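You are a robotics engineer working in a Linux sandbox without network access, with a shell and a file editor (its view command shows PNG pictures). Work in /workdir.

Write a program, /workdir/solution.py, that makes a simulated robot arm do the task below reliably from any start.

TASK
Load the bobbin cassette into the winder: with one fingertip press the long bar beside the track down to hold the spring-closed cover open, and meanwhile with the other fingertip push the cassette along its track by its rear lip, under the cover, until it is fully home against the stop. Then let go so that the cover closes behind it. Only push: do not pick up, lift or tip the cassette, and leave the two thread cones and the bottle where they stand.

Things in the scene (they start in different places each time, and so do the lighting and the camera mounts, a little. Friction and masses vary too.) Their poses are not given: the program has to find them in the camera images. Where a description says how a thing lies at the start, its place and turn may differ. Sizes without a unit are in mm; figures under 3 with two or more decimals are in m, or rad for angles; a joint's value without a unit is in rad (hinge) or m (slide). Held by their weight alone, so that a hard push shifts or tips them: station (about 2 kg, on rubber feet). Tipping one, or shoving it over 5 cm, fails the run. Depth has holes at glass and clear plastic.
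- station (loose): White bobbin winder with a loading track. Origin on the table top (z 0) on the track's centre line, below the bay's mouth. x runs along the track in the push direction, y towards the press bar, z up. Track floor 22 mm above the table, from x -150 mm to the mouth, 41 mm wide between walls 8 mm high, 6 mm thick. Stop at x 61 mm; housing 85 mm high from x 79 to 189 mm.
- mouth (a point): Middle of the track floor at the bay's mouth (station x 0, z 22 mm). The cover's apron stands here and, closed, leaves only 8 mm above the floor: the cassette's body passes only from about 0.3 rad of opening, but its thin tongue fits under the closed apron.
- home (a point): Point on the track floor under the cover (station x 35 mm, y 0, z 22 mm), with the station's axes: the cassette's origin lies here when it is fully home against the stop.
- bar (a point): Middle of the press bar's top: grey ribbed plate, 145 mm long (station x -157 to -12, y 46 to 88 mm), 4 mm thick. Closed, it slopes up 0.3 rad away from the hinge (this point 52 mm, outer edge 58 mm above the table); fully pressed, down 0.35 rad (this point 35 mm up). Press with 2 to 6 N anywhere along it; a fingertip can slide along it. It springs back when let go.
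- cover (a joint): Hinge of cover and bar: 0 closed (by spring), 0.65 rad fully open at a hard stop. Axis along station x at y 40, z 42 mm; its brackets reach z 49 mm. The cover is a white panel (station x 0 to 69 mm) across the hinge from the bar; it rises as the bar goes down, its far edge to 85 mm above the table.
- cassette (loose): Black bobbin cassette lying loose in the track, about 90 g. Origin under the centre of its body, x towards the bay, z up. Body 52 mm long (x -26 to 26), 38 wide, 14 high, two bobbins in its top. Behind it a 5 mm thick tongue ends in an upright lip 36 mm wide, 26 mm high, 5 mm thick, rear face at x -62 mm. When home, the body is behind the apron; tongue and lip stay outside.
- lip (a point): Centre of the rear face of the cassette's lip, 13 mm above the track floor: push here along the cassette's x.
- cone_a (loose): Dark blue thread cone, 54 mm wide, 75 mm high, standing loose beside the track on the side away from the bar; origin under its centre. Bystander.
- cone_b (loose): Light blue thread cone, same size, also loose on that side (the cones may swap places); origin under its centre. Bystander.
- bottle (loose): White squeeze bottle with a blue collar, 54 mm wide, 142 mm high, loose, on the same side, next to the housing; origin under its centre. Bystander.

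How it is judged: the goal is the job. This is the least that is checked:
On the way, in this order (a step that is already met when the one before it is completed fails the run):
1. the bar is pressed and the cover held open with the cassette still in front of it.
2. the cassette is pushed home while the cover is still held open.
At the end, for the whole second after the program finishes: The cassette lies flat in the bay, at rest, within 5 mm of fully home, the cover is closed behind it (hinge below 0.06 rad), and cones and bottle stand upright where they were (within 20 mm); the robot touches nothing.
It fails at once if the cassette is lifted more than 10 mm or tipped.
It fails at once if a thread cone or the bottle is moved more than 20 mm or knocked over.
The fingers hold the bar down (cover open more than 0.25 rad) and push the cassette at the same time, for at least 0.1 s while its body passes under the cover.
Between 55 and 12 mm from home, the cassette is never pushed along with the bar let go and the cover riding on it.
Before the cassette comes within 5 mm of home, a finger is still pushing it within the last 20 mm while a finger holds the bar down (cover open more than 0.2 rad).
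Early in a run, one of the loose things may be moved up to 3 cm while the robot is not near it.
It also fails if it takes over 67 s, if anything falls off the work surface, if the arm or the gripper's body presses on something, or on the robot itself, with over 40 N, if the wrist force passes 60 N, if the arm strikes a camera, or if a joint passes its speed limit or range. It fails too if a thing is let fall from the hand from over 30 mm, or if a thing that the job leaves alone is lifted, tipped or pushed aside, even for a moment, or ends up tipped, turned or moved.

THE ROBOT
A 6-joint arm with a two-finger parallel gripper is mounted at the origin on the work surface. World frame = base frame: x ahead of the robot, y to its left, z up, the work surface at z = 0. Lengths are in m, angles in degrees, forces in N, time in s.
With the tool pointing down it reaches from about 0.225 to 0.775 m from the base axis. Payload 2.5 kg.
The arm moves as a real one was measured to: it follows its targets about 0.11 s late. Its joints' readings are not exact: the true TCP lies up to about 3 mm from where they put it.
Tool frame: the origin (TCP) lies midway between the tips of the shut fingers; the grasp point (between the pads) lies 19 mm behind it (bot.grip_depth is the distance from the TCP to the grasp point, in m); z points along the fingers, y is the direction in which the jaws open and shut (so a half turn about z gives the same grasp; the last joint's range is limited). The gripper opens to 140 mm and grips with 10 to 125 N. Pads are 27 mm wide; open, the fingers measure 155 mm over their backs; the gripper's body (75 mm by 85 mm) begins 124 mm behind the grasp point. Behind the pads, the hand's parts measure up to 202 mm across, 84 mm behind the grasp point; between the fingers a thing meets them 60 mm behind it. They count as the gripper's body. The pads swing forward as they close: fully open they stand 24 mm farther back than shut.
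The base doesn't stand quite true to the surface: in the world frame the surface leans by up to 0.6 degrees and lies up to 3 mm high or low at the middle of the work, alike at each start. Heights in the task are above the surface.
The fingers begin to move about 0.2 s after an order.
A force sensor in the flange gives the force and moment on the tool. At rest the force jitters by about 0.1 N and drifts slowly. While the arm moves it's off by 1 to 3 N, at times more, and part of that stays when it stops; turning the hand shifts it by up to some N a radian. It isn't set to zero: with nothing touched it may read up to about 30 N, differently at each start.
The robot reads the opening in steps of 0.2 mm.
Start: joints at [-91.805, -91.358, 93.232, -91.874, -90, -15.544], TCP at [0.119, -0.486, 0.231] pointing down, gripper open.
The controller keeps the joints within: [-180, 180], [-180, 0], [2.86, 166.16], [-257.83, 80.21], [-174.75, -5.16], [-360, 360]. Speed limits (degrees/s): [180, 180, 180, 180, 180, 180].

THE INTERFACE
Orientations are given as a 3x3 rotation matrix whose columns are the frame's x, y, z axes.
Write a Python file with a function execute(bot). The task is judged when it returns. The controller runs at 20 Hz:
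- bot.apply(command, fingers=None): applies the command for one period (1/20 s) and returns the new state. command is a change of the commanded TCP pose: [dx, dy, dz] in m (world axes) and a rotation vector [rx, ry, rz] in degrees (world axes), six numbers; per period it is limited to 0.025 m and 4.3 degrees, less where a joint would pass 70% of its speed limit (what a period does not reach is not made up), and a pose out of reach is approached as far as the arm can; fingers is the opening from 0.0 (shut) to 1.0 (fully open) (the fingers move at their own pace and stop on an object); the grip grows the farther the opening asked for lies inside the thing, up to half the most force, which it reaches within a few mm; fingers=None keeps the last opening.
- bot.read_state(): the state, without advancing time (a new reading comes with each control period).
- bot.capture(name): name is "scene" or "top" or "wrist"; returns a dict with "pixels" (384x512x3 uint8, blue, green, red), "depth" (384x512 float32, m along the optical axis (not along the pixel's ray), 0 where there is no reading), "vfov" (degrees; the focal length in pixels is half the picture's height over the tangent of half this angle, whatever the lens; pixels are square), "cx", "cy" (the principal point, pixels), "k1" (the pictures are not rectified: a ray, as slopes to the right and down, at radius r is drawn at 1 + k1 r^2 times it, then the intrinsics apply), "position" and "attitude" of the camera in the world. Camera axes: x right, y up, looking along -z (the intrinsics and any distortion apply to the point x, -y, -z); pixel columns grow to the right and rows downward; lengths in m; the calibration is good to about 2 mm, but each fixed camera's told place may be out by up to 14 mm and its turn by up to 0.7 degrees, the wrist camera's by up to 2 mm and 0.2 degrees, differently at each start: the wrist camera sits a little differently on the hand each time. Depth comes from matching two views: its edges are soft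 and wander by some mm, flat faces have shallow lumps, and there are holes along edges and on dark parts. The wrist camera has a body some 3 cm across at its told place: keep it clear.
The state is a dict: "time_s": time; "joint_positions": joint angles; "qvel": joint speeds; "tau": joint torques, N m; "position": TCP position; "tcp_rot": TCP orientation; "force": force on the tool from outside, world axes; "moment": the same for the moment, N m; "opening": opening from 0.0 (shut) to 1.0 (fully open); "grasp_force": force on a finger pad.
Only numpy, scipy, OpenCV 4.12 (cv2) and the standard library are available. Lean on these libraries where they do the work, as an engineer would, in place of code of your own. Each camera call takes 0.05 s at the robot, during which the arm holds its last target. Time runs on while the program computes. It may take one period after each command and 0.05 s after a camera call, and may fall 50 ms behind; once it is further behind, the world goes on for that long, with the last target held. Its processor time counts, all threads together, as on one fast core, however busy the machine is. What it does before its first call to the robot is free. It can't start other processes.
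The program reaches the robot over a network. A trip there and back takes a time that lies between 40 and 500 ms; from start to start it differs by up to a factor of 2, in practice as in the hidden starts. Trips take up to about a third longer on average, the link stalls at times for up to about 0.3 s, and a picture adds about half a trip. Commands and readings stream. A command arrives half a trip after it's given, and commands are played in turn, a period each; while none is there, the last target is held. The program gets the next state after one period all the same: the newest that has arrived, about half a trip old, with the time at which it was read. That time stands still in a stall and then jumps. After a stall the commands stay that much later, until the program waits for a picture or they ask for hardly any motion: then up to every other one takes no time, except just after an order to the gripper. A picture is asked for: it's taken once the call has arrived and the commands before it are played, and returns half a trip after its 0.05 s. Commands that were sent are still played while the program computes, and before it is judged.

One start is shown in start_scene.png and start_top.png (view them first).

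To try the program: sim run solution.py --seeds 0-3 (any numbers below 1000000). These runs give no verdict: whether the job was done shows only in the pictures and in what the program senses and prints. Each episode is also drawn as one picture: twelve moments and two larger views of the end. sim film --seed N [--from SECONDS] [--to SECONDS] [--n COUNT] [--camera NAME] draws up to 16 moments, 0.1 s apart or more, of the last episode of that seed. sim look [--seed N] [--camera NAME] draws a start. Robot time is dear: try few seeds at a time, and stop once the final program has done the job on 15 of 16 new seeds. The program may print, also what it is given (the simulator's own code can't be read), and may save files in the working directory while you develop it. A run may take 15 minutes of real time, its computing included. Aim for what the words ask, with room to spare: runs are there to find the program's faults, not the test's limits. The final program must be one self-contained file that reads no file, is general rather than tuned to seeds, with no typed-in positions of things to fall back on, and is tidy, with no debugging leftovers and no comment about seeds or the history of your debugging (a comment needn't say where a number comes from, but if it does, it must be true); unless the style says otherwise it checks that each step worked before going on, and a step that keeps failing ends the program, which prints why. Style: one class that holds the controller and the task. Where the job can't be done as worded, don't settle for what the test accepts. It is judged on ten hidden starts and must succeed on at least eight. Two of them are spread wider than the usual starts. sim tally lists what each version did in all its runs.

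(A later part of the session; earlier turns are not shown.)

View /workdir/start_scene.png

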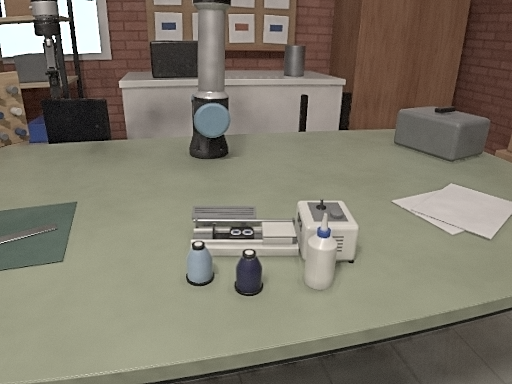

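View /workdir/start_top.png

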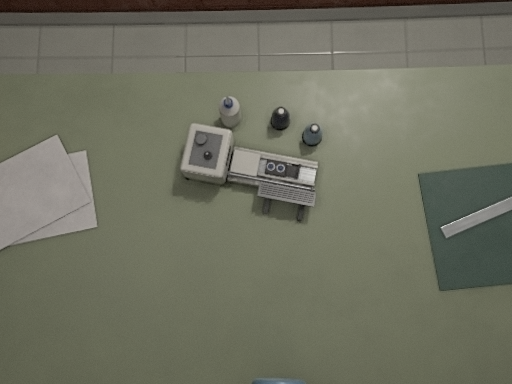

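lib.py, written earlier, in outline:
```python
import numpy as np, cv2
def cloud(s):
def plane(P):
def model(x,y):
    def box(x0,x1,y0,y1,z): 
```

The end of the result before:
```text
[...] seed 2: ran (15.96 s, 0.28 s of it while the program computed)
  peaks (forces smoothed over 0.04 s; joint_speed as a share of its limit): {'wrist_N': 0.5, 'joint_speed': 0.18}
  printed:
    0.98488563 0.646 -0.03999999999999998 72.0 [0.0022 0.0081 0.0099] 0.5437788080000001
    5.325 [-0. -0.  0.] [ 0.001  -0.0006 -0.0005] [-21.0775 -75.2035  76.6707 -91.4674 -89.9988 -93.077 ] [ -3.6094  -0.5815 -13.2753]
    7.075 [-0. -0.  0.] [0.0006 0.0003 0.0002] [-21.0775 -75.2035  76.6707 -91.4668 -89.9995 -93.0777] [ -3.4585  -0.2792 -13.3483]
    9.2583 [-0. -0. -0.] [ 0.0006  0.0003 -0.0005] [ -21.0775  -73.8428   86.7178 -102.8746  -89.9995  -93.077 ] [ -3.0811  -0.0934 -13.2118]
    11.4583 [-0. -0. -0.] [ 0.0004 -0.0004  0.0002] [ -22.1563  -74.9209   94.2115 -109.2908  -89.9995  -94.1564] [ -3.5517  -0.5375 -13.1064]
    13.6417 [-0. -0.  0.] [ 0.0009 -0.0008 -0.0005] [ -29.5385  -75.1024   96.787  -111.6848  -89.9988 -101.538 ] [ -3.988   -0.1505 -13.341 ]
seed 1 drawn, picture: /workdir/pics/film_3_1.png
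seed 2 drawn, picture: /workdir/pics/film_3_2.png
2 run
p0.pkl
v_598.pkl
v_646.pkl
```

```bash
cd /workdir; cat > v.py <<'E'
from lib import *;import pickle,sys
def dv(d,a,b): 
  return cv2.applyColorMap(np.clip((d-a)/(b-a)*255,0,255).astype('u1'),cv2.COLORMAP_TURBO)
o=pickle.load(open(sys.argv[1],'rb'))
r1=[];r2=[]
for s,w in o['views']:
    P,ok=cloud(w);i=dv(P[...,2],0,.1);i[~ok]=0;r1.append(w['pixels']);r2.append(i);print(plane(P[ok]))
cv2.imwrite('m.png',np.vstack([np.hstack(r1),np.hstack(r2)]))
cv2.imwrite('m2.png',cv2.resize(np.hstack([r1[2][40:340,130:400],r2[2][40:340,130:400]]),None,fx=3.5,fy=3.5,interpolation=cv2.INTER_CUBIC))
E
python3 v.py d/v_598.pkl
```

View /workdir/m.png

View /workdir/m2.png

```text
[1.14934284e-03 1.03056439e-03 5.72967945e-05]
[ 0.00117443  0.00115587 -0.00030187]
[ 0.00114528  0.00120481 -0.00058056]
[ 0.00091441  0.00115806 -0.00075943]
```

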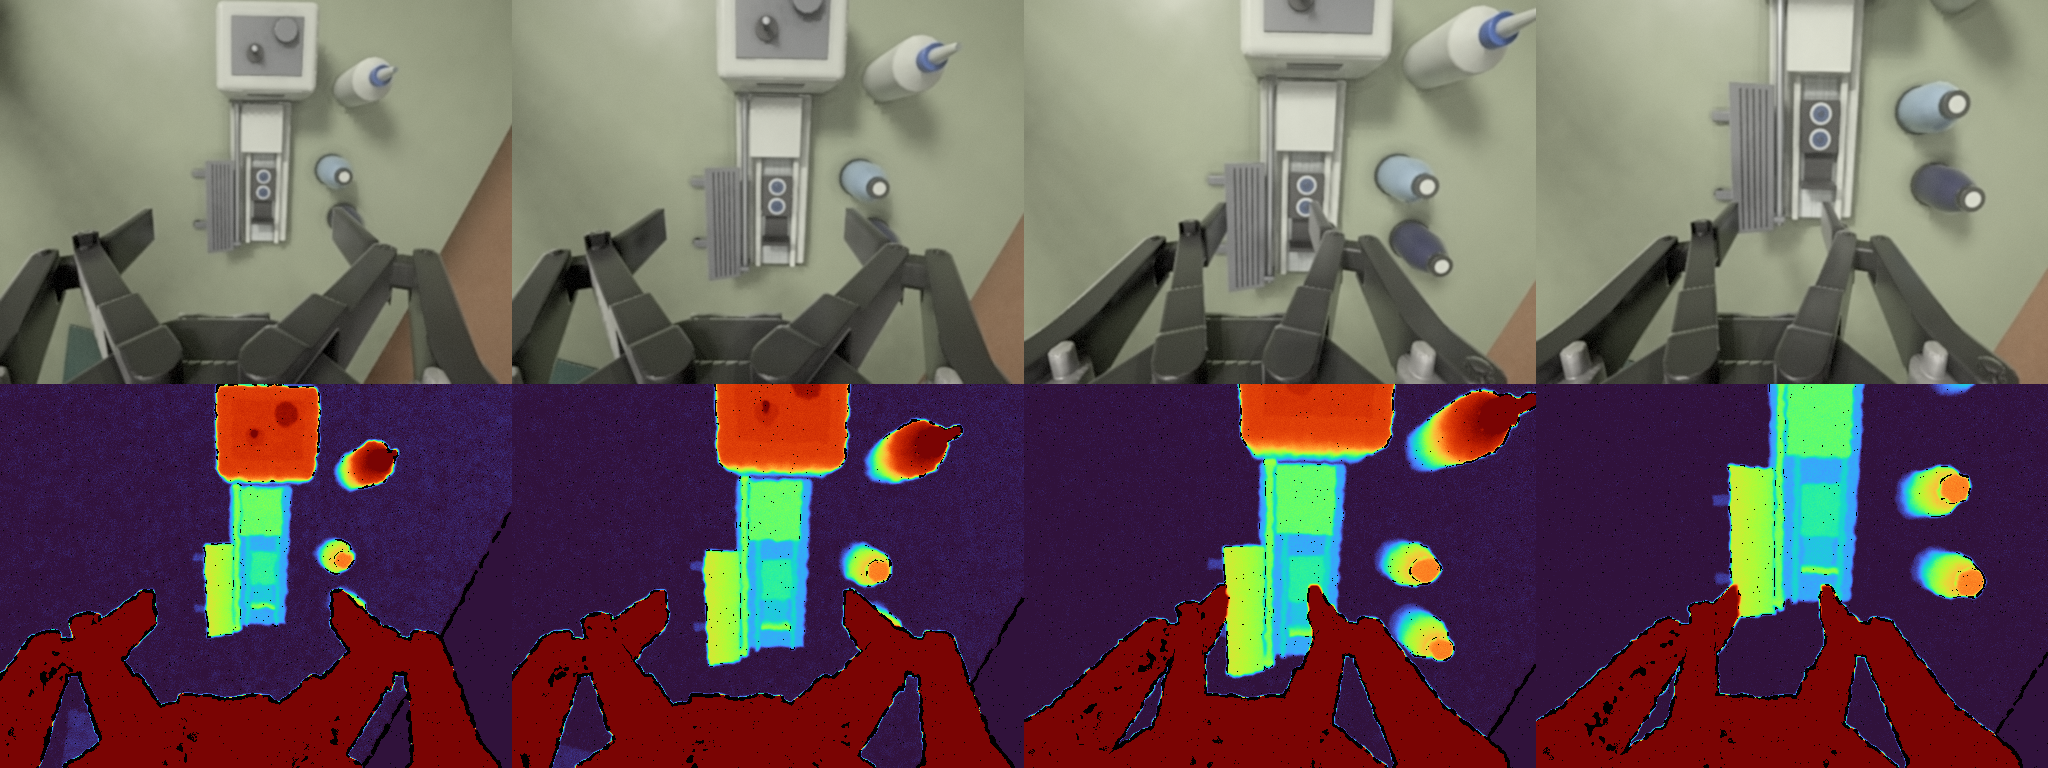

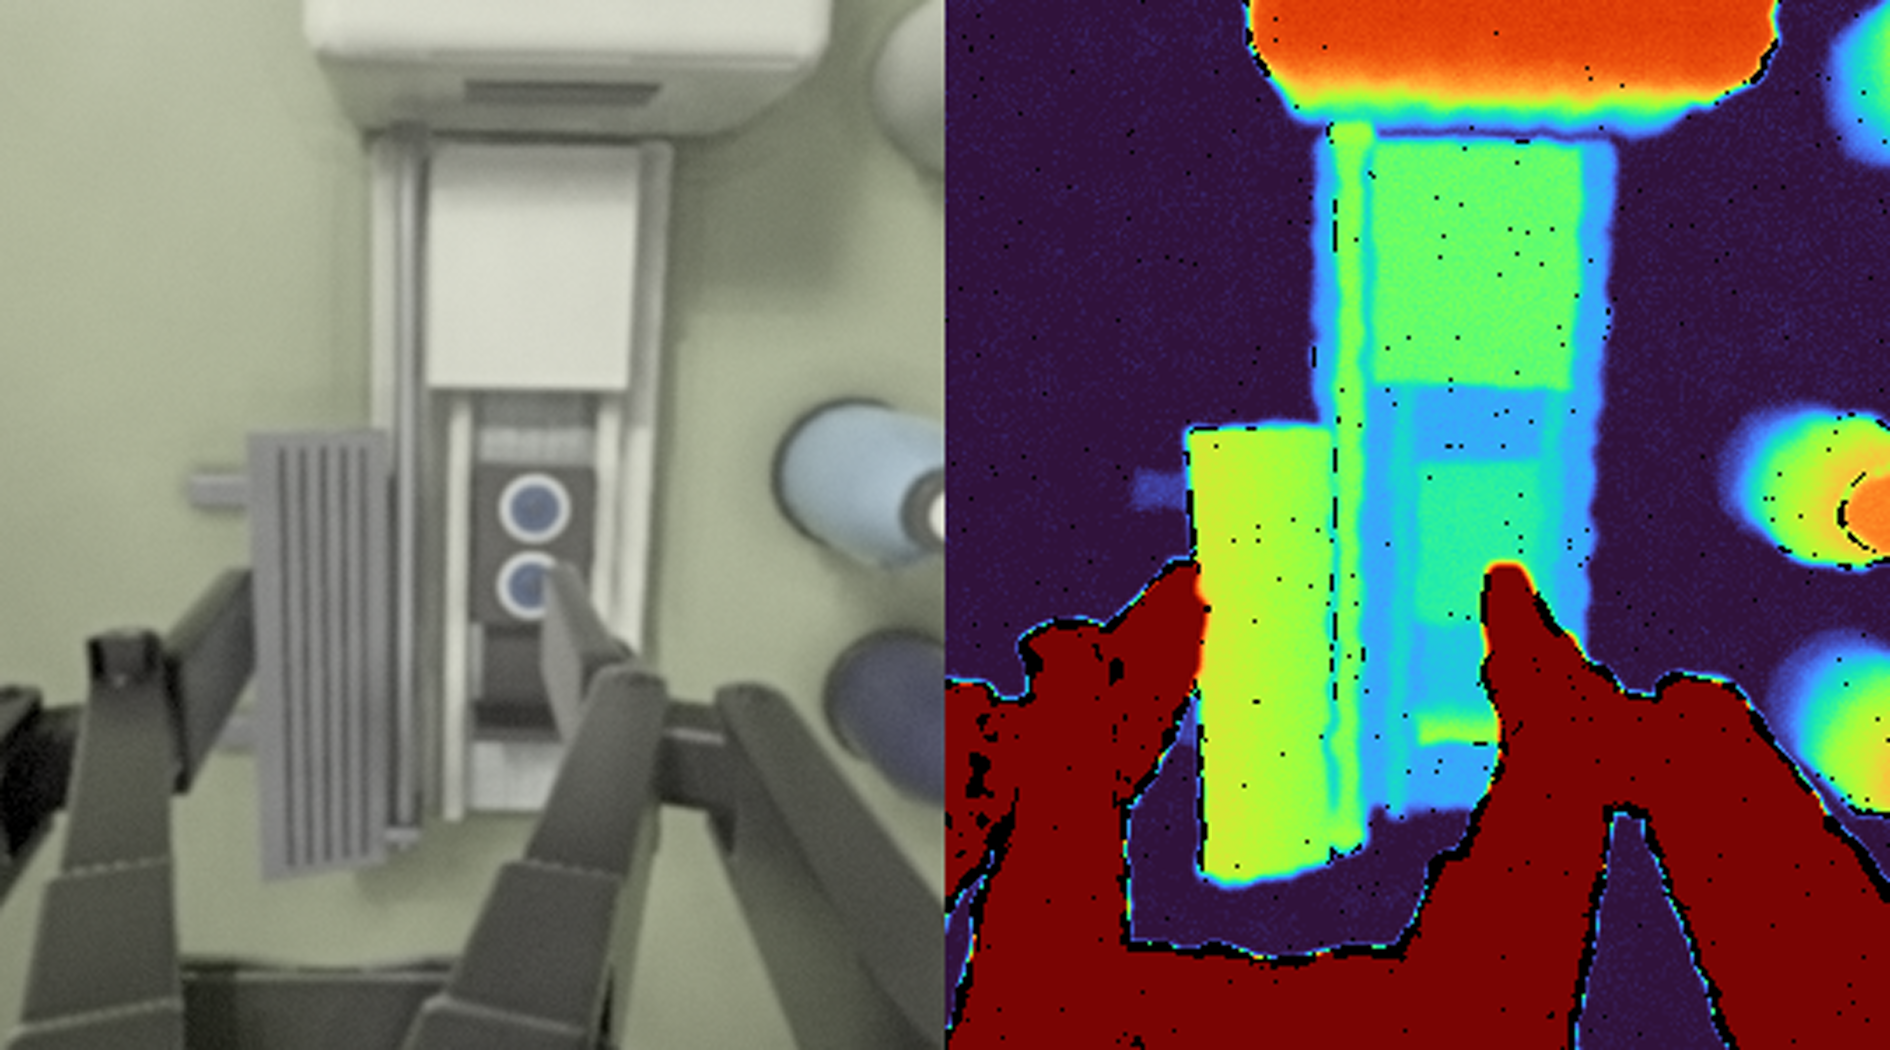

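```bash
cd /workdir; cat > v2.py <<'E'
from lib import *;import pickle,sys
from scipy.optimize import least_squares
from scipy.special import expit
from scipy.interpolate import griddata
np.set_printoptions(precision=1,suppress=True,linewidth=200)
def soft(x,y,w):
    h=0*x
    for x0,x1,y0,y1,z in[(-150,73,-38,46,22),(-150,0,-26.5,-20.5,30),(-150,0,20.5,26.5,30),(0,69,-28,34,43),(-157,75,36,46,45),(-157,-12,46,86,44+(y-40)*.31)]:
        m=expit((x-x0)/w)*expit((x1-x)/w)*expit((y-y0)/w)*expit((y1-y)/w);h=h+(z-h)*m
    return h
def loc(P,q):
    d=P[:,:2]-q[:2];c,s=np.cos(q[2]),np.sin(q[2]);return d[:,0]*c+d[:,1]*s,-d[:,0]*s+d[:,1]*c
ims=[]
for fn in('d/v_598.pkl','d/v_646.pkl'):
  o=pickle.load(open(fn,'rb'))
  for i,(s,w) in enumerate(o['views']):
    P,ok=cloud(w);C=w['pixels'][ok];P=P[ok];c=plane(P);P[:,2]-=P[:,:2]@c[:2]+c[2];P*=1e3
    q=np.array(o['pose'])*[1e3,1e3,1];x,y=loc(P,q);k=(x>-180)&(x<60)&(y>-55)&(y<110)&(P[:,2]<65);Q=P[k]
    for ww in(4,1):
        q=least_squares(lambda q:soft(*loc(Q,q),ww)-Q[:,2],q,loss='soft_l1',f_scale=2,x_scale=[1,1,.01]).x
    print(q[:2],np.degrees(q[2]))
    x,y=loc(P,q);k=(x>-200)&(x<210)&(y>-150)&(y<130)&(P[:,2]<100)
    if i==1:
        X,Y=np.meshgrid(np.arange(-180,200,.25),np.arange(120,-130,-.25))
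        G=griddata((x[k],y[k]),np.c_[P[k,2],C[k]],(X,Y),'nearest')
        a=cv2.applyColorMap(np.clip(G[...,0]*2.8,0,255).astype('u1'),cv2.COLORMAP_TURBO)
        for xx in(-157,-150,-12,0,69,79):a[:,(xx+180)*4]=255
        for yy in(88,46,40,26.5,20.5,0,-20.5,-26.5):a[int((120-yy)*4)]=255
        ims.append(a)
        for x0,x1 in((-145,-130),(10,60),(100,120)):
            print([(yy,round(float(np.median(P[kk,2])),1)) for yy in range(-66,96,2) if (kk:=k&(x>x0)&(x<x1)&(abs(y-yy)<1)).any()])
        for y0,y1 in((-12,12),(60,70)):
            print([(xx,round(float(np.median(P[kk,2])),1)) for xx in range(-164,90,2) if (kk:=k&(y>y0)&(y<y1)&(abs(x-xx)<1)).any()])
    if i in(2,3):
        T=(cloud(w)[0][w['depth']>0]-s['position'])@s['tcp_rot']*1e3
        for sg in(1,-1):
            kk=(T[:,2]>-40)&(T[:,2]<10)&(abs(T[:,0])<25)&(abs(T[:,1]*sg-38)<14)
            print('finger',kk.sum(),[np.percentile(T[kk,j],[2,25,50,75,98]) for j in range(3)])
cv2.imwrite('m.png',np.vstack(ims))
E
python3 v2.py
```

View /workdir/m.png

```text
[605.3  37.9] 111.58860356361785
[606.1  38. ] 111.17234574725371
[(-66, -0.4), (-64, 0.1), (-62, -0.9), (-60, -0.4), (-58, 0.4), (-56, -0.0), (-54, 0.3), (-52, 0.1), (-50, 0.1), (-48, 0.9), (-46, 0.6), (-44, 1.5), (-42, 7.7), (-40, 10.8), (-38, 17.0), (-36, 21.0), (-34, 22.5), (-32, 22.1), (-30, 22.3), (-28, 23.7), (-26, 26.2), (-24, 29.1), (-22, 28.1), (-20, 24.4), (-18, 22.3), (-16, 22.4), (-14, 22.5), (-12, 22.7), (-10, 21.9), (-8, 22.0), (-6, 22.2), (-4, 22.0), (-2, 23.2), (0, 22.5), (2, 23.3), (4, 22.7), (6, 22.8), (8, 22.9), (10, 22.6), (12, 22.3), (14, 22.3), (16, 22.2), (18, 22.5), (20, 23.7), (22, 28.1), (24, 28.8), (26, 27.3), (28, 24.2), (30, 23.2), (32, 22.3), (34, 22.3), (36, 27.7), (38, 45.5), (40, 45.3), (42, 46.0), (44, 38.6), (46, 32.9), (48, 42.7), (50, 47.1), (52, 48.2), (54, 48.5), (56, 49.1), (58, 50.6), (60, 50.9), (62, 51.7), (64, 52.6), (66, 52.9), (68, 53.9), (70, 54.1), (72, 54.1), (74, 54.9), (76, 56.0), (78, 56.1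), (80, 56.5), (82, 57.0), (84, 55.5), (86, 48.2), (88, 42.6), (90, 40.0), (92, 29.1), (94, 18.3)]
[(-66, 0.3), (-64, 0.2), (-62, 0.0), (-60, -0.0), (-58, -0.1), (-56, 0.2), (-54, -0.1), (-52, -0.1), (-50, 0.2), (-48, -0.1), (-46, 0.5), (-44, 2.7), (-42, 7.7), (-40, 14.5), (-38, 19.7), (-36, 22.1), (-34, 22.4), (-32, 22.6), (-30, 25.2), (-28, 31.9), (-26, 39.1), (-24, 42.5), (-22, 43.2), (-20, 43.2), (-18, 42.9), (-16, 43.2), (-14, 42.9), (-12, 43.0), (-10, 42.9), (-8, 42.9), (-6, 43.0), (-4, 43.0), (-2, 43.3), (0, 43.1), (2, 43.0), (4, 43.1), (6, 43.0), (8, 43.2), (10, 43.3), (12, 43.1), (14, 43.3), (16, 42.9), (18, 42.9), (20, 42.7), (22, 43.0), (24, 42.6), (26, 42.9), (28, 42.9), (30, 43.0), (32, 42.1), (34, 38.3), (36, 36.5), (38, 43.0), (40, 45.4), (42, 44.3), (44, 38.6), (46, 29.1), (48, 23.5), (50, 19.8), (52, 13.1), (54, 7.8), (56, 2.1), (58, 0.2), (60, 0.4), (62, -0.0), (64, -0.0), (66, 0.1), (68, 0.0), (70, 0.2), (72, 0.2), (74, -0.1), (76, 0.1), (78, 0.1), (80, -0.1), (82, 0.1), (84, 0.3), (86, 0.1), (88, 0.3), (90, 0.2), (92, -0.1), (94, -0.2)]
[(-66, 69.9), (-64, 77.2), (-62, 81.6), (-60, 82.9), (-58, 83.8), (-56, 84.6), (-54, 84.8), (-52, 85.0), (-50, 85.1), (-48, 85.2), (-46, 85.8), (-44, 86.7), (-42, 87.1), (-40, 86.8), (-38, 86.7), (-36, 86.7), (-34, 86.9), (-32, 87.1), (-30, 86.6), (-28, 86.9), (-26, 86.9), (-24, 86.7), (-22, 86.7), (-20, 86.9), (-18, 86.6), (-16, 86.9), (-14, 86.8), (-12, 86.8), (-10, 86.9), (-8, 86.7), (-6, 86.8), (-4, 86.6), (-2, 86.9), (0, 86.7), (2, 86.7), (4, 86.6), (6, 87.1), (8, 87.1), (10, 87.3), (12, 87.8), (14, 87.8), (16, 87.6), (18, 87.4), (20, 87.4), (22, 87.2), (24, 86.8), (26, 86.5), (28, 87.0), (30, 86.9), (32, 86.8), (34, 86.7), (36, 86.9), (38, 86.6), (40, 86.9), (42, 86.5), (44, 85.6), (46, 85.1), (48, 85.0), (50, 85.1), (52, 85.2), (54, 84.8), (56, 84.2), (58, 83.4), (60, 81.9), (62, 77.5), (64, 68.2), (66, 63.3), (68, 50.9), (70, 47.8), (72, 34.9), (74, 19.7), (76, 21.6), (78, 4.0), (80, 2.6), (82, 0.2), (84, -0.3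), (86, -0.2), (88, -0.3), (90, -0.3), (92, 0.2), (94, -0.2)]
[(-164, 0.1), (-162, 0.6), (-160, 2.5), (-158, 4.8), (-156, 8.7), (-154, 8.6), (-152, 14.1), (-150, 17.4), (-148, 18.2), (-146, 21.2), (-144, 21.8), (-142, 22.6), (-140, 22.6), (-138, 22.6), (-136, 22.7), (-134, 23.1), (-132, 22.5), (-130, 22.9), (-128, 22.7), (-126, 23.2), (-124, 24.7), (-122, 27.0), (-120, 31.7), (-118, 33.2), (-116, 36.7), (-114, 40.7), (-112, 43.3), (-110, 45.5), (-108, 45.7), (-106, 34.3), (-104, 27.4), (-102, 27.0), (-100, 26.7), (-98, 27.0), (-96, 27.2), (-94, 26.6), (-92, 27.1), (-90, 26.8), (-88, 27.2), (-86, 27.1), (-84, 26.9), (-82, 28.1), (-80, 28.4), (-78, 30.5), (-76, 32.9), (-74, 34.6), (-72, 35.9), (-70, 36.7), (-68, 36.4), (-66, 36.2), (-64, 36.8), (-62, 36.7), (-60, 36.6), (-58, 37.0), (-56, 36.3), (-54, 36.6), (-52, 36.3), (-50, 36.4), (-48, 36.5), (-46, 37.2), (-44, 36.3), (-42, 36.6), (-40, 36.6), (-38, 36.6), (-36, 37.0), (-34, 36.4), (-32, 36.7), (-30, 36.3), (-28, 36.0), (-26, 35.9), (-24, 28.9), (-22, 22.8), (-20, 22.6), (-18, 22.4), (-16, 22.4), (-14, 22.7), (-12, 22.0), (-10, 22.2), (-8, 22.1), (-6, 22.6), (-4, 22.5), (-2, 27.9), (0, 36.6), (2, 40.9), (4, 42.9), (6, 42.8), (8, 43.1), (10, 42.5), (12, 42.9), (14, 42.8), (16, 42.7), (18, 43.2), (20, 43.0), (22, 42.9), (24, 42.9), (26, 42.8), (28, 42.9), (30, 42.9), (32, 42.9), (34, 43.0), (36, 43.2), (38, 43.2), (40, 43.4), (42, 43.4), (44, 43.5), (46, 43.3), (48, 43.1), (50, 43.1), (52, 42.8), (54, 43.2), (56, 43.3), (58, 43.4), (60, 43.3), (62, 43.5), (64, 43.7), (66, 42.4), (68, 41.3), (70, 35.1), (72, 26.0), (74, 15.3), (76, 14.1), (78, 51.6), (80, 74.8), (82, 80.6), (84, 83.0), (86, 83.7), (88, 84.2)]
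[(-164, 38.2), (-162, 40.1), (-158, 46.1), (-156, 50.0), (-154, 51.4), (-152, 52.5), (-150, 53.3), (-148, 53.5), (-146, 53.0), (-144, 53.0), (-142, 52.8), (-140, 52.9), (-138, 52.5), (-136, 52.7), (-134, 52.5), (-132, 52.5), (-130, 53.0), (-128, 53.1), (-126, 52.8), (-124, 52.5), (-122, 53.0), (-120, 51.7), (-118, 53.0), (-116, 52.2), (-114, 52.9), (-112, 52.4), (-110, 53.1), (-108, 52.2), (-106, 52.9), (-104, 52.4), (-102, 52.3), (-100, 52.2), (-98, 51.9), (-96, 52.4), (-94, 51.4), (-92, 51.9), (-90, 51.5), (-88, 52.2), (-86, 51.7), (-84, 52.5), (-82, 51.7), (-80, 52.3), (-78, 51.8), (-76, 51.6), (-74, 52.5), (-72, 52.2), (-70, 52.4), (-68, 51.2), (-66, 52.6), (-64, 51.4), (-62, 51.7), (-60, 52.1), (-58, 51.4), (-56, 51.7), (-54, 52.0), (-52, 53.2), (-50, 52.4), (-48, 51.9), (-46, 53.0), (-44, 52.1), (-42, 51.3), (-40, 52.3), (-38, 51.9), (-36, 51.8), (-34, 52.5), (-32, 51.6), (-30, 52.8), (-28, 52.0), (-26, 51.9), (-24, 52.8), (-22, 52.0), (-20, 51.7), (-18, 52.0), (-16, 49.2), (-14, 36.5), (-12, -0.1), (-10, 0.2), (-8, -0.4), (-6, -0.4), (-4, -0.5), (-2, -0.0), (0, 0.4), (2, 0.0), (4, 0.3), (6, 0.5), (8, 0.1), (10, -0.1), (12, 0.4), (14, -0.6), (16, -0.1), (18, -0.5), (20, 0.1), (22, 0.1), (24, -0.1), (26, 0.0), (28, 0.2), (30, 0.3), (32, 0.3), (34, 0.5), (36, 0.5), (38, -0.1), (40, 0.3), (42, -0.0), (44, -0.3), (46, -0.0), (48, 0.8), (50, -0.3), (52, 0.1), (54, 0.4), (56, -0.6), (58, -0.5), (60, -0.6), (62, -0.3), (64, -0.0), (66, 0.1), (68, -0.0), (70, 0.4), (72, -0.5), (74, 0.3), (76, 0.3), (78, -0.1), (80, 0.1), (82, 0.0), (84, 9.7), (86, 19.0), (88, 46.1)]
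[605.8  38.2] 111.38745424195069
finger 248 [array([-16.7,  -0.5,   8.1,  12. ,  12.9]), array([33.2, 34.2, 35.2, 37.6, 47.1]), array([-38.8, -32.3, -24.6, -15.3,   3.5])]
finger 376 [array([-19. ,  -3.9,   3.5,   9.6,  13.1]), array([-45.6, -37.7, -36.3, -35.5, -34.8]), array([-39.3, -31.5, -22. , -13.3,   7.1])]
[605.6  38.1] 111.1142422005451
finger 252 [array([-16.4,  -2. ,   6.8,  12.1,  13.1]), array([33.3, 34.1, 35.2, 37.6, 47.4]), array([-39. , -32.9, -25.6, -16.1,   1.5])]
finger 400 [array([-19.4,  -3.9,   4. ,   9.5,  12.7]), array([-45.4, -37.5, -36.2, -35.5, -34.7]), array([-39.3, -31.3, -21.7, -13. ,   6.3])]
[640.4 -44.1] 71.74120326807419
[640.5 -44.4] 71.8898696190782
[(-66, -0.1), (-64, 0.1), (-62, -0.4), (-60, -0.1), (-58, 0.2), (-56, -0.7), (-54, 0.2), (-52, -0.2), (-50, -0.4), (-48, 0.3), (-46, 0.9), (-44, 4.0), (-42, 7.5), (-40, 15.3), (-38, 20.2), (-36, 22.2), (-34, 22.7), (-32, 22.3), (-30, 22.6), (-28, 25.0), (-26, 27.6), (-24, 29.5), (-22, 27.9), (-20, 24.1), (-18, 22.7), (-16, 22.6), (-14, 22.4), (-12, 22.1), (-10, 22.5), (-8, 22.7), (-6, 22.8), (-4, 22.9), (-2, 23.1), (0, 23.3), (2, 22.8), (4, 22.8), (6, 22.8), (8, 22.7), (10, 22.8), (12, 22.3), (14, 22.3), (16, 22.1), (18, 23.0), (20, 25.2), (22, 28.3), (24, 29.8), (26, 28.3), (28, 24.9), (30, 23.2), (32, 22.5), (34, 23.3), (36, 31.6), (38, 44.2), (40, 46.9), (42, 45.6), (44, 39.8), (46, 41.2), (48, 46.6), (50, 47.2), (52, 48.1), (54, 49.1), (56, 49.2), (58, 50.1), (60, 50.6), (62, 51.0), (64, 52.2), (66, 52.8), (68, 53.5), (70, 54.1), (72, 54.5), (74, 55.2), (76, 55.9), (78, 56.3), (80, 56.8), (82, 56.2), (84, 53.2), (86, 50.9), (88, 44.3), (92, 29.1), (94, 26.2)]
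[(-66, 0.2), (-64, 0.2), (-62, 0.3), (-60, 0.2), (-58, 0.2), (-56, 0.2), (-54, 0.2), (-52, -0.0), (-50, -0.1), (-48, 0.1), (-46, 0.8), (-44, 3.2), (-42, 10.1), (-40, 17.8), (-38, 21.6), (-36, 22.4), (-34, 22.8), (-32, 22.8), (-30, 24.2), (-28, 28.7), (-26, 37.7), (-24, 42.2), (-22, 43.3), (-20, 42.8), (-18, 43.0), (-16, 43.4), (-14, 43.3), (-12, 43.3), (-10, 43.2), (-8, 43.5), (-6, 43.3), (-4, 43.3), (-2, 43.2), (0, 43.2), (2, 43.3), (4, 43.3), (6, 43.3), (8, 43.3), (10, 43.3), (12, 43.2), (14, 43.2), (16, 43.5), (18, 43.2), (20, 43.2), (22, 43.2), (24, 43.2), (26, 43.4), (28, 43.5), (30, 43.5), (32, 42.7), (34, 37.8), (36, 37.2), (38, 44.9), (40, 45.4), (42, 41.6), (44, 33.1), (46, 25.9), (48, 22.0), (50, 16.7), (52, 10.9), (54, 5.5), (56, 1.4), (58, 0.5), (60, -0.2), (62, -0.1), (64, -0.0), (66, -0.1), (68, -0.0), (70, 0.1), (72, 0.0), (74, 0.1), (76, -0.1), (78, 0.3), (80, 0.2), (82, 0.2), (84, 0.1), (86, 0.3), (88, 0.0), (90, 0.2), (92, -0.0), (94, -0.1)]
[(-66, 70.5), (-64, 78.7), (-62, 82.6), (-60, 84.2), (-58, 84.6), (-56, 85.1), (-54, 85.4), (-52, 85.2), (-50, 85.5), (-48, 85.6), (-46, 86.3), (-44, 87.5), (-42, 87.2), (-40, 87.4), (-38, 87.3), (-36, 87.3), (-34, 87.3), (-32, 87.2), (-30, 87.2), (-28, 87.3), (-26, 87.3), (-24, 87.5), (-22, 87.4), (-20, 87.5), (-18, 87.3), (-16, 87.6), (-14, 87.2), (-12, 87.3), (-10, 87.1), (-8, 87.2), (-6, 87.1), (-4, 87.3), (-2, 87.2), (0, 87.2), (2, 87.4), (4, 87.6), (6, 87.8), (8, 87.7), (10, 88.1), (12, 87.9), (14, 87.7), (16, 87.1), (18, 87.2), (20, 86.9), (22, 87.2), (24, 87.0), (26, 87.1), (28, 87.1), (30, 87.3), (32, 87.3), (34, 87.3), (36, 87.4), (38, 87.5), (40, 87.3), (42, 87.1), (44, 86.5), (46, 85.5), (48, 85.3), (50, 85.5), (52, 85.5), (54, 85.1), (56, 84.2), (58, 83.4), (60, 81.8), (62, 78.2), (64, 70.9), (66, 65.0), (68, 55.9), (70, 51.2), (72, 36.0), (74, 30.1), (76, 13.3), (78, 3.0), (80, 2.6), (82, 0.3), (84, 0.1), (86, 0.2), (88, -0.2), (90, 0.1), (92, 0.2), (94, -0.1)]
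[(-164, -0.3), (-162, 0.2), (-160, 1.8), (-158, 4.3), (-156, 9.0), (-154, 11.2), (-152, 13.5), (-150, 18.8), (-148, 19.5), (-146, 21.4), (-144, 22.3), (-142, 23.0), (-140, 23.2), (-138, 22.8), (-136, 23.0), (-134, 22.8), (-132, 22.7), (-130, 22.9), (-128, 22.1), (-126, 22.6), (-124, 22.3), (-122, 22.2), (-120, 22.6), (-118, 22.3), (-116, 23.2), (-114, 26.6), (-112, 30.0), (-110, 32.7), (-108, 38.9), (-106, 42.0), (-104, 46.3), (-102, 45.6), (-100, 36.2), (-98, 27.9), (-96, 27.4), (-94, 27.8), (-92, 27.3), (-90, 27.8), (-88, 27.3), (-86, 27.6), (-84, 27.2), (-82, 27.4), (-80, 26.9), (-78, 27.1), (-76, 27.2), (-74, 27.6), (-72, 29.6), (-70, 31.3), (-68, 34.9), (-66, 36.6), (-64, 36.4), (-62, 36.9), (-60, 36.7), (-58, 37.3), (-56, 36.9), (-54, 37.2), (-52, 37.1), (-50, 37.0), (-48, 36.9), (-46, 36.4), (-44, 36.8), (-42, 36.1), (-40, 36.6), (-38, 36.4), (-36, 36.6), (-34, 36.6), (-32, 36.7), (-30, 37.0), (-28, 37.0), (-26, 36.7), (-24, 36.9), (-22, 36.7), (-20, 36.3), (-18, 35.1), (-16, 27.4), (-14, 23.2), (-12, 22.4), (-10, 22.6), (-8, 22.5), (-6, 22.6), (-4, 22.4), (-2, 23.4), (0, 28.0), (2, 35.4), (4, 41.6), (6, 42.8), (8, 43.1), (10, 43.2), (12, 43.3), (14, 43.4), (16, 43.5), (18, 43.6), (20, 43.3), (22, 43.2), (24, 43.3), (26, 43.7), (28, 43.4), (30, 43.2), (32, 43.4), (34, 43.2), (36, 43.0), (38, 43.1), (40, 43.2), (42, 43.1), (44, 43.3), (46, 43.3), (48, 43.2), (50, 43.2), (52, 43.2), (54, 43.2), (56, 43.3), (58, 43.5), (60, 43.1), (62, 43.4), (64, 43.3), (66, 43.4), (68, 42.5), (70, 40.0), (72, 33.8), (74, 24.7), (76, 17.5), (78, 60.9), (80, 41.9), (82, 79.3), (84, 83.0), (86, 83.8), (88, 84.4)]
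[(-164, 36.4), (-162, 39.0), (-160, 42.9), (-158, 46.2), (-156, 49.4), (-154, 50.0), (-152, 51.3), (-150, 51.8), (-148, 52.4), (-146, 52.5), (-144, 52.7), (-142, 53.0), (-140, 52.6), (-138, 52.0), (-136, 52.5), (-134, 52.7), (-132, 52.1), (-130, 52.1), (-128, 52.4), (-126, 52.2), (-124, 52.0), (-122, 52.5), (-120, 51.9), (-118, 52.6), (-116, 52.4), (-114, 52.4), (-112, 52.0), (-110, 52.2), (-108, 52.6), (-106, 52.6), (-104, 52.7), (-102, 52.7), (-100, 52.3), (-98, 53.0), (-96, 52.7), (-94, 52.7), (-92, 52.2), (-90, 52.7), (-88, 52.5), (-86, 53.1), (-84, 52.6), (-82, 51.5), (-80, 52.5), (-78, 52.3), (-76, 51.9), (-74, 51.8), (-72, 51.7), (-70, 51.9), (-68, 51.8), (-66, 52.8), (-64, 52.3), (-62, 51.7), (-60, 52.6), (-58, 51.5), (-56, 53.0), (-54, 52.3), (-52, 51.4), (-50, 52.0), (-48, 51.6), (-46, 52.8), (-44, 52.1), (-42, 52.2), (-40, 52.8), (-38, 52.3), (-36, 52.6), (-34, 53.1), (-32, 53.1), (-30, 52.2), (-28, 53.4), (-26, 52.6), (-24, 52.6), (-22, 53.4), (-20, 51.7), (-18, 52.0), (-16, 52.2), (-14, 50.4), (-12, 10.7), (-10, 0.3), (-8, -0.0), (-6, -0.4), (-4, 0.2), (-2, 0.1), (0, -0.0), (2, -0.5), (4, -0.3), (6, -0.9), (8, -0.5), (10, -0.6), (12, 0.3), (14, 0.0), (16, -0.2), (18, -0.5), (20, 0.2), (22, -0.6), (24, -0.4), (26, -0.7), (28, 0.1), (30, -0.3), (32, 0.1), (34, -0.0), (36, 0.4), (38, -0.2), (40, 0.2), (42, 0.4), (44, 0.0), (46, 0.2), (48, -0.1), (50, 0.4), (52, -0.3), (54, -0.2), (56, -0.0), (58, 0.4), (60, -0.5), (62, 0.1), (64, -0.0), (66, 0.4), (68, 0.3), (70, 0.8), (72, 0.1), (74, -0.0), (76, 0.1), (78, -0.3), (80, -0.4), (82, 0.1), (84, 7.9), (86, 13.6), (88, 14.2)]
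[641.  -44.1] 71.9224138199219
finger 287 [array([-20.5,  -3.4,   5.6,  11.7,  12.8]), array([35.5, 36.1, 36.6, 38.5, 47.7]), array([-39.1, -33.2, -25.5, -15.1,   7.3])]
finger 371 [array([-17.6,  -5.6,   3.5,  10.3,  12.4]), array([-42.2, -36.3, -34.6, -33.8, -32.9]), array([-39.7, -32.4, -23.6, -13.8,   7.9])]
[641.  -43.8] 71.48918387942271
finger 276 [array([-16.8,  -0.6,   7.7,  12.1,  13.3]), array([35.5, 36. , 36.9, 39. , 48.5]), array([-39.4, -33.1, -25.2, -14.2,   3.9])]
finger 368 [array([-17.1,  -4. ,   4.3,  10.1,  12.2]), array([-45.5, -36.3, -34.6, -33.8, -33.2]), array([-39.8, -32.7, -23.9, -13.9,   7.3])]
```

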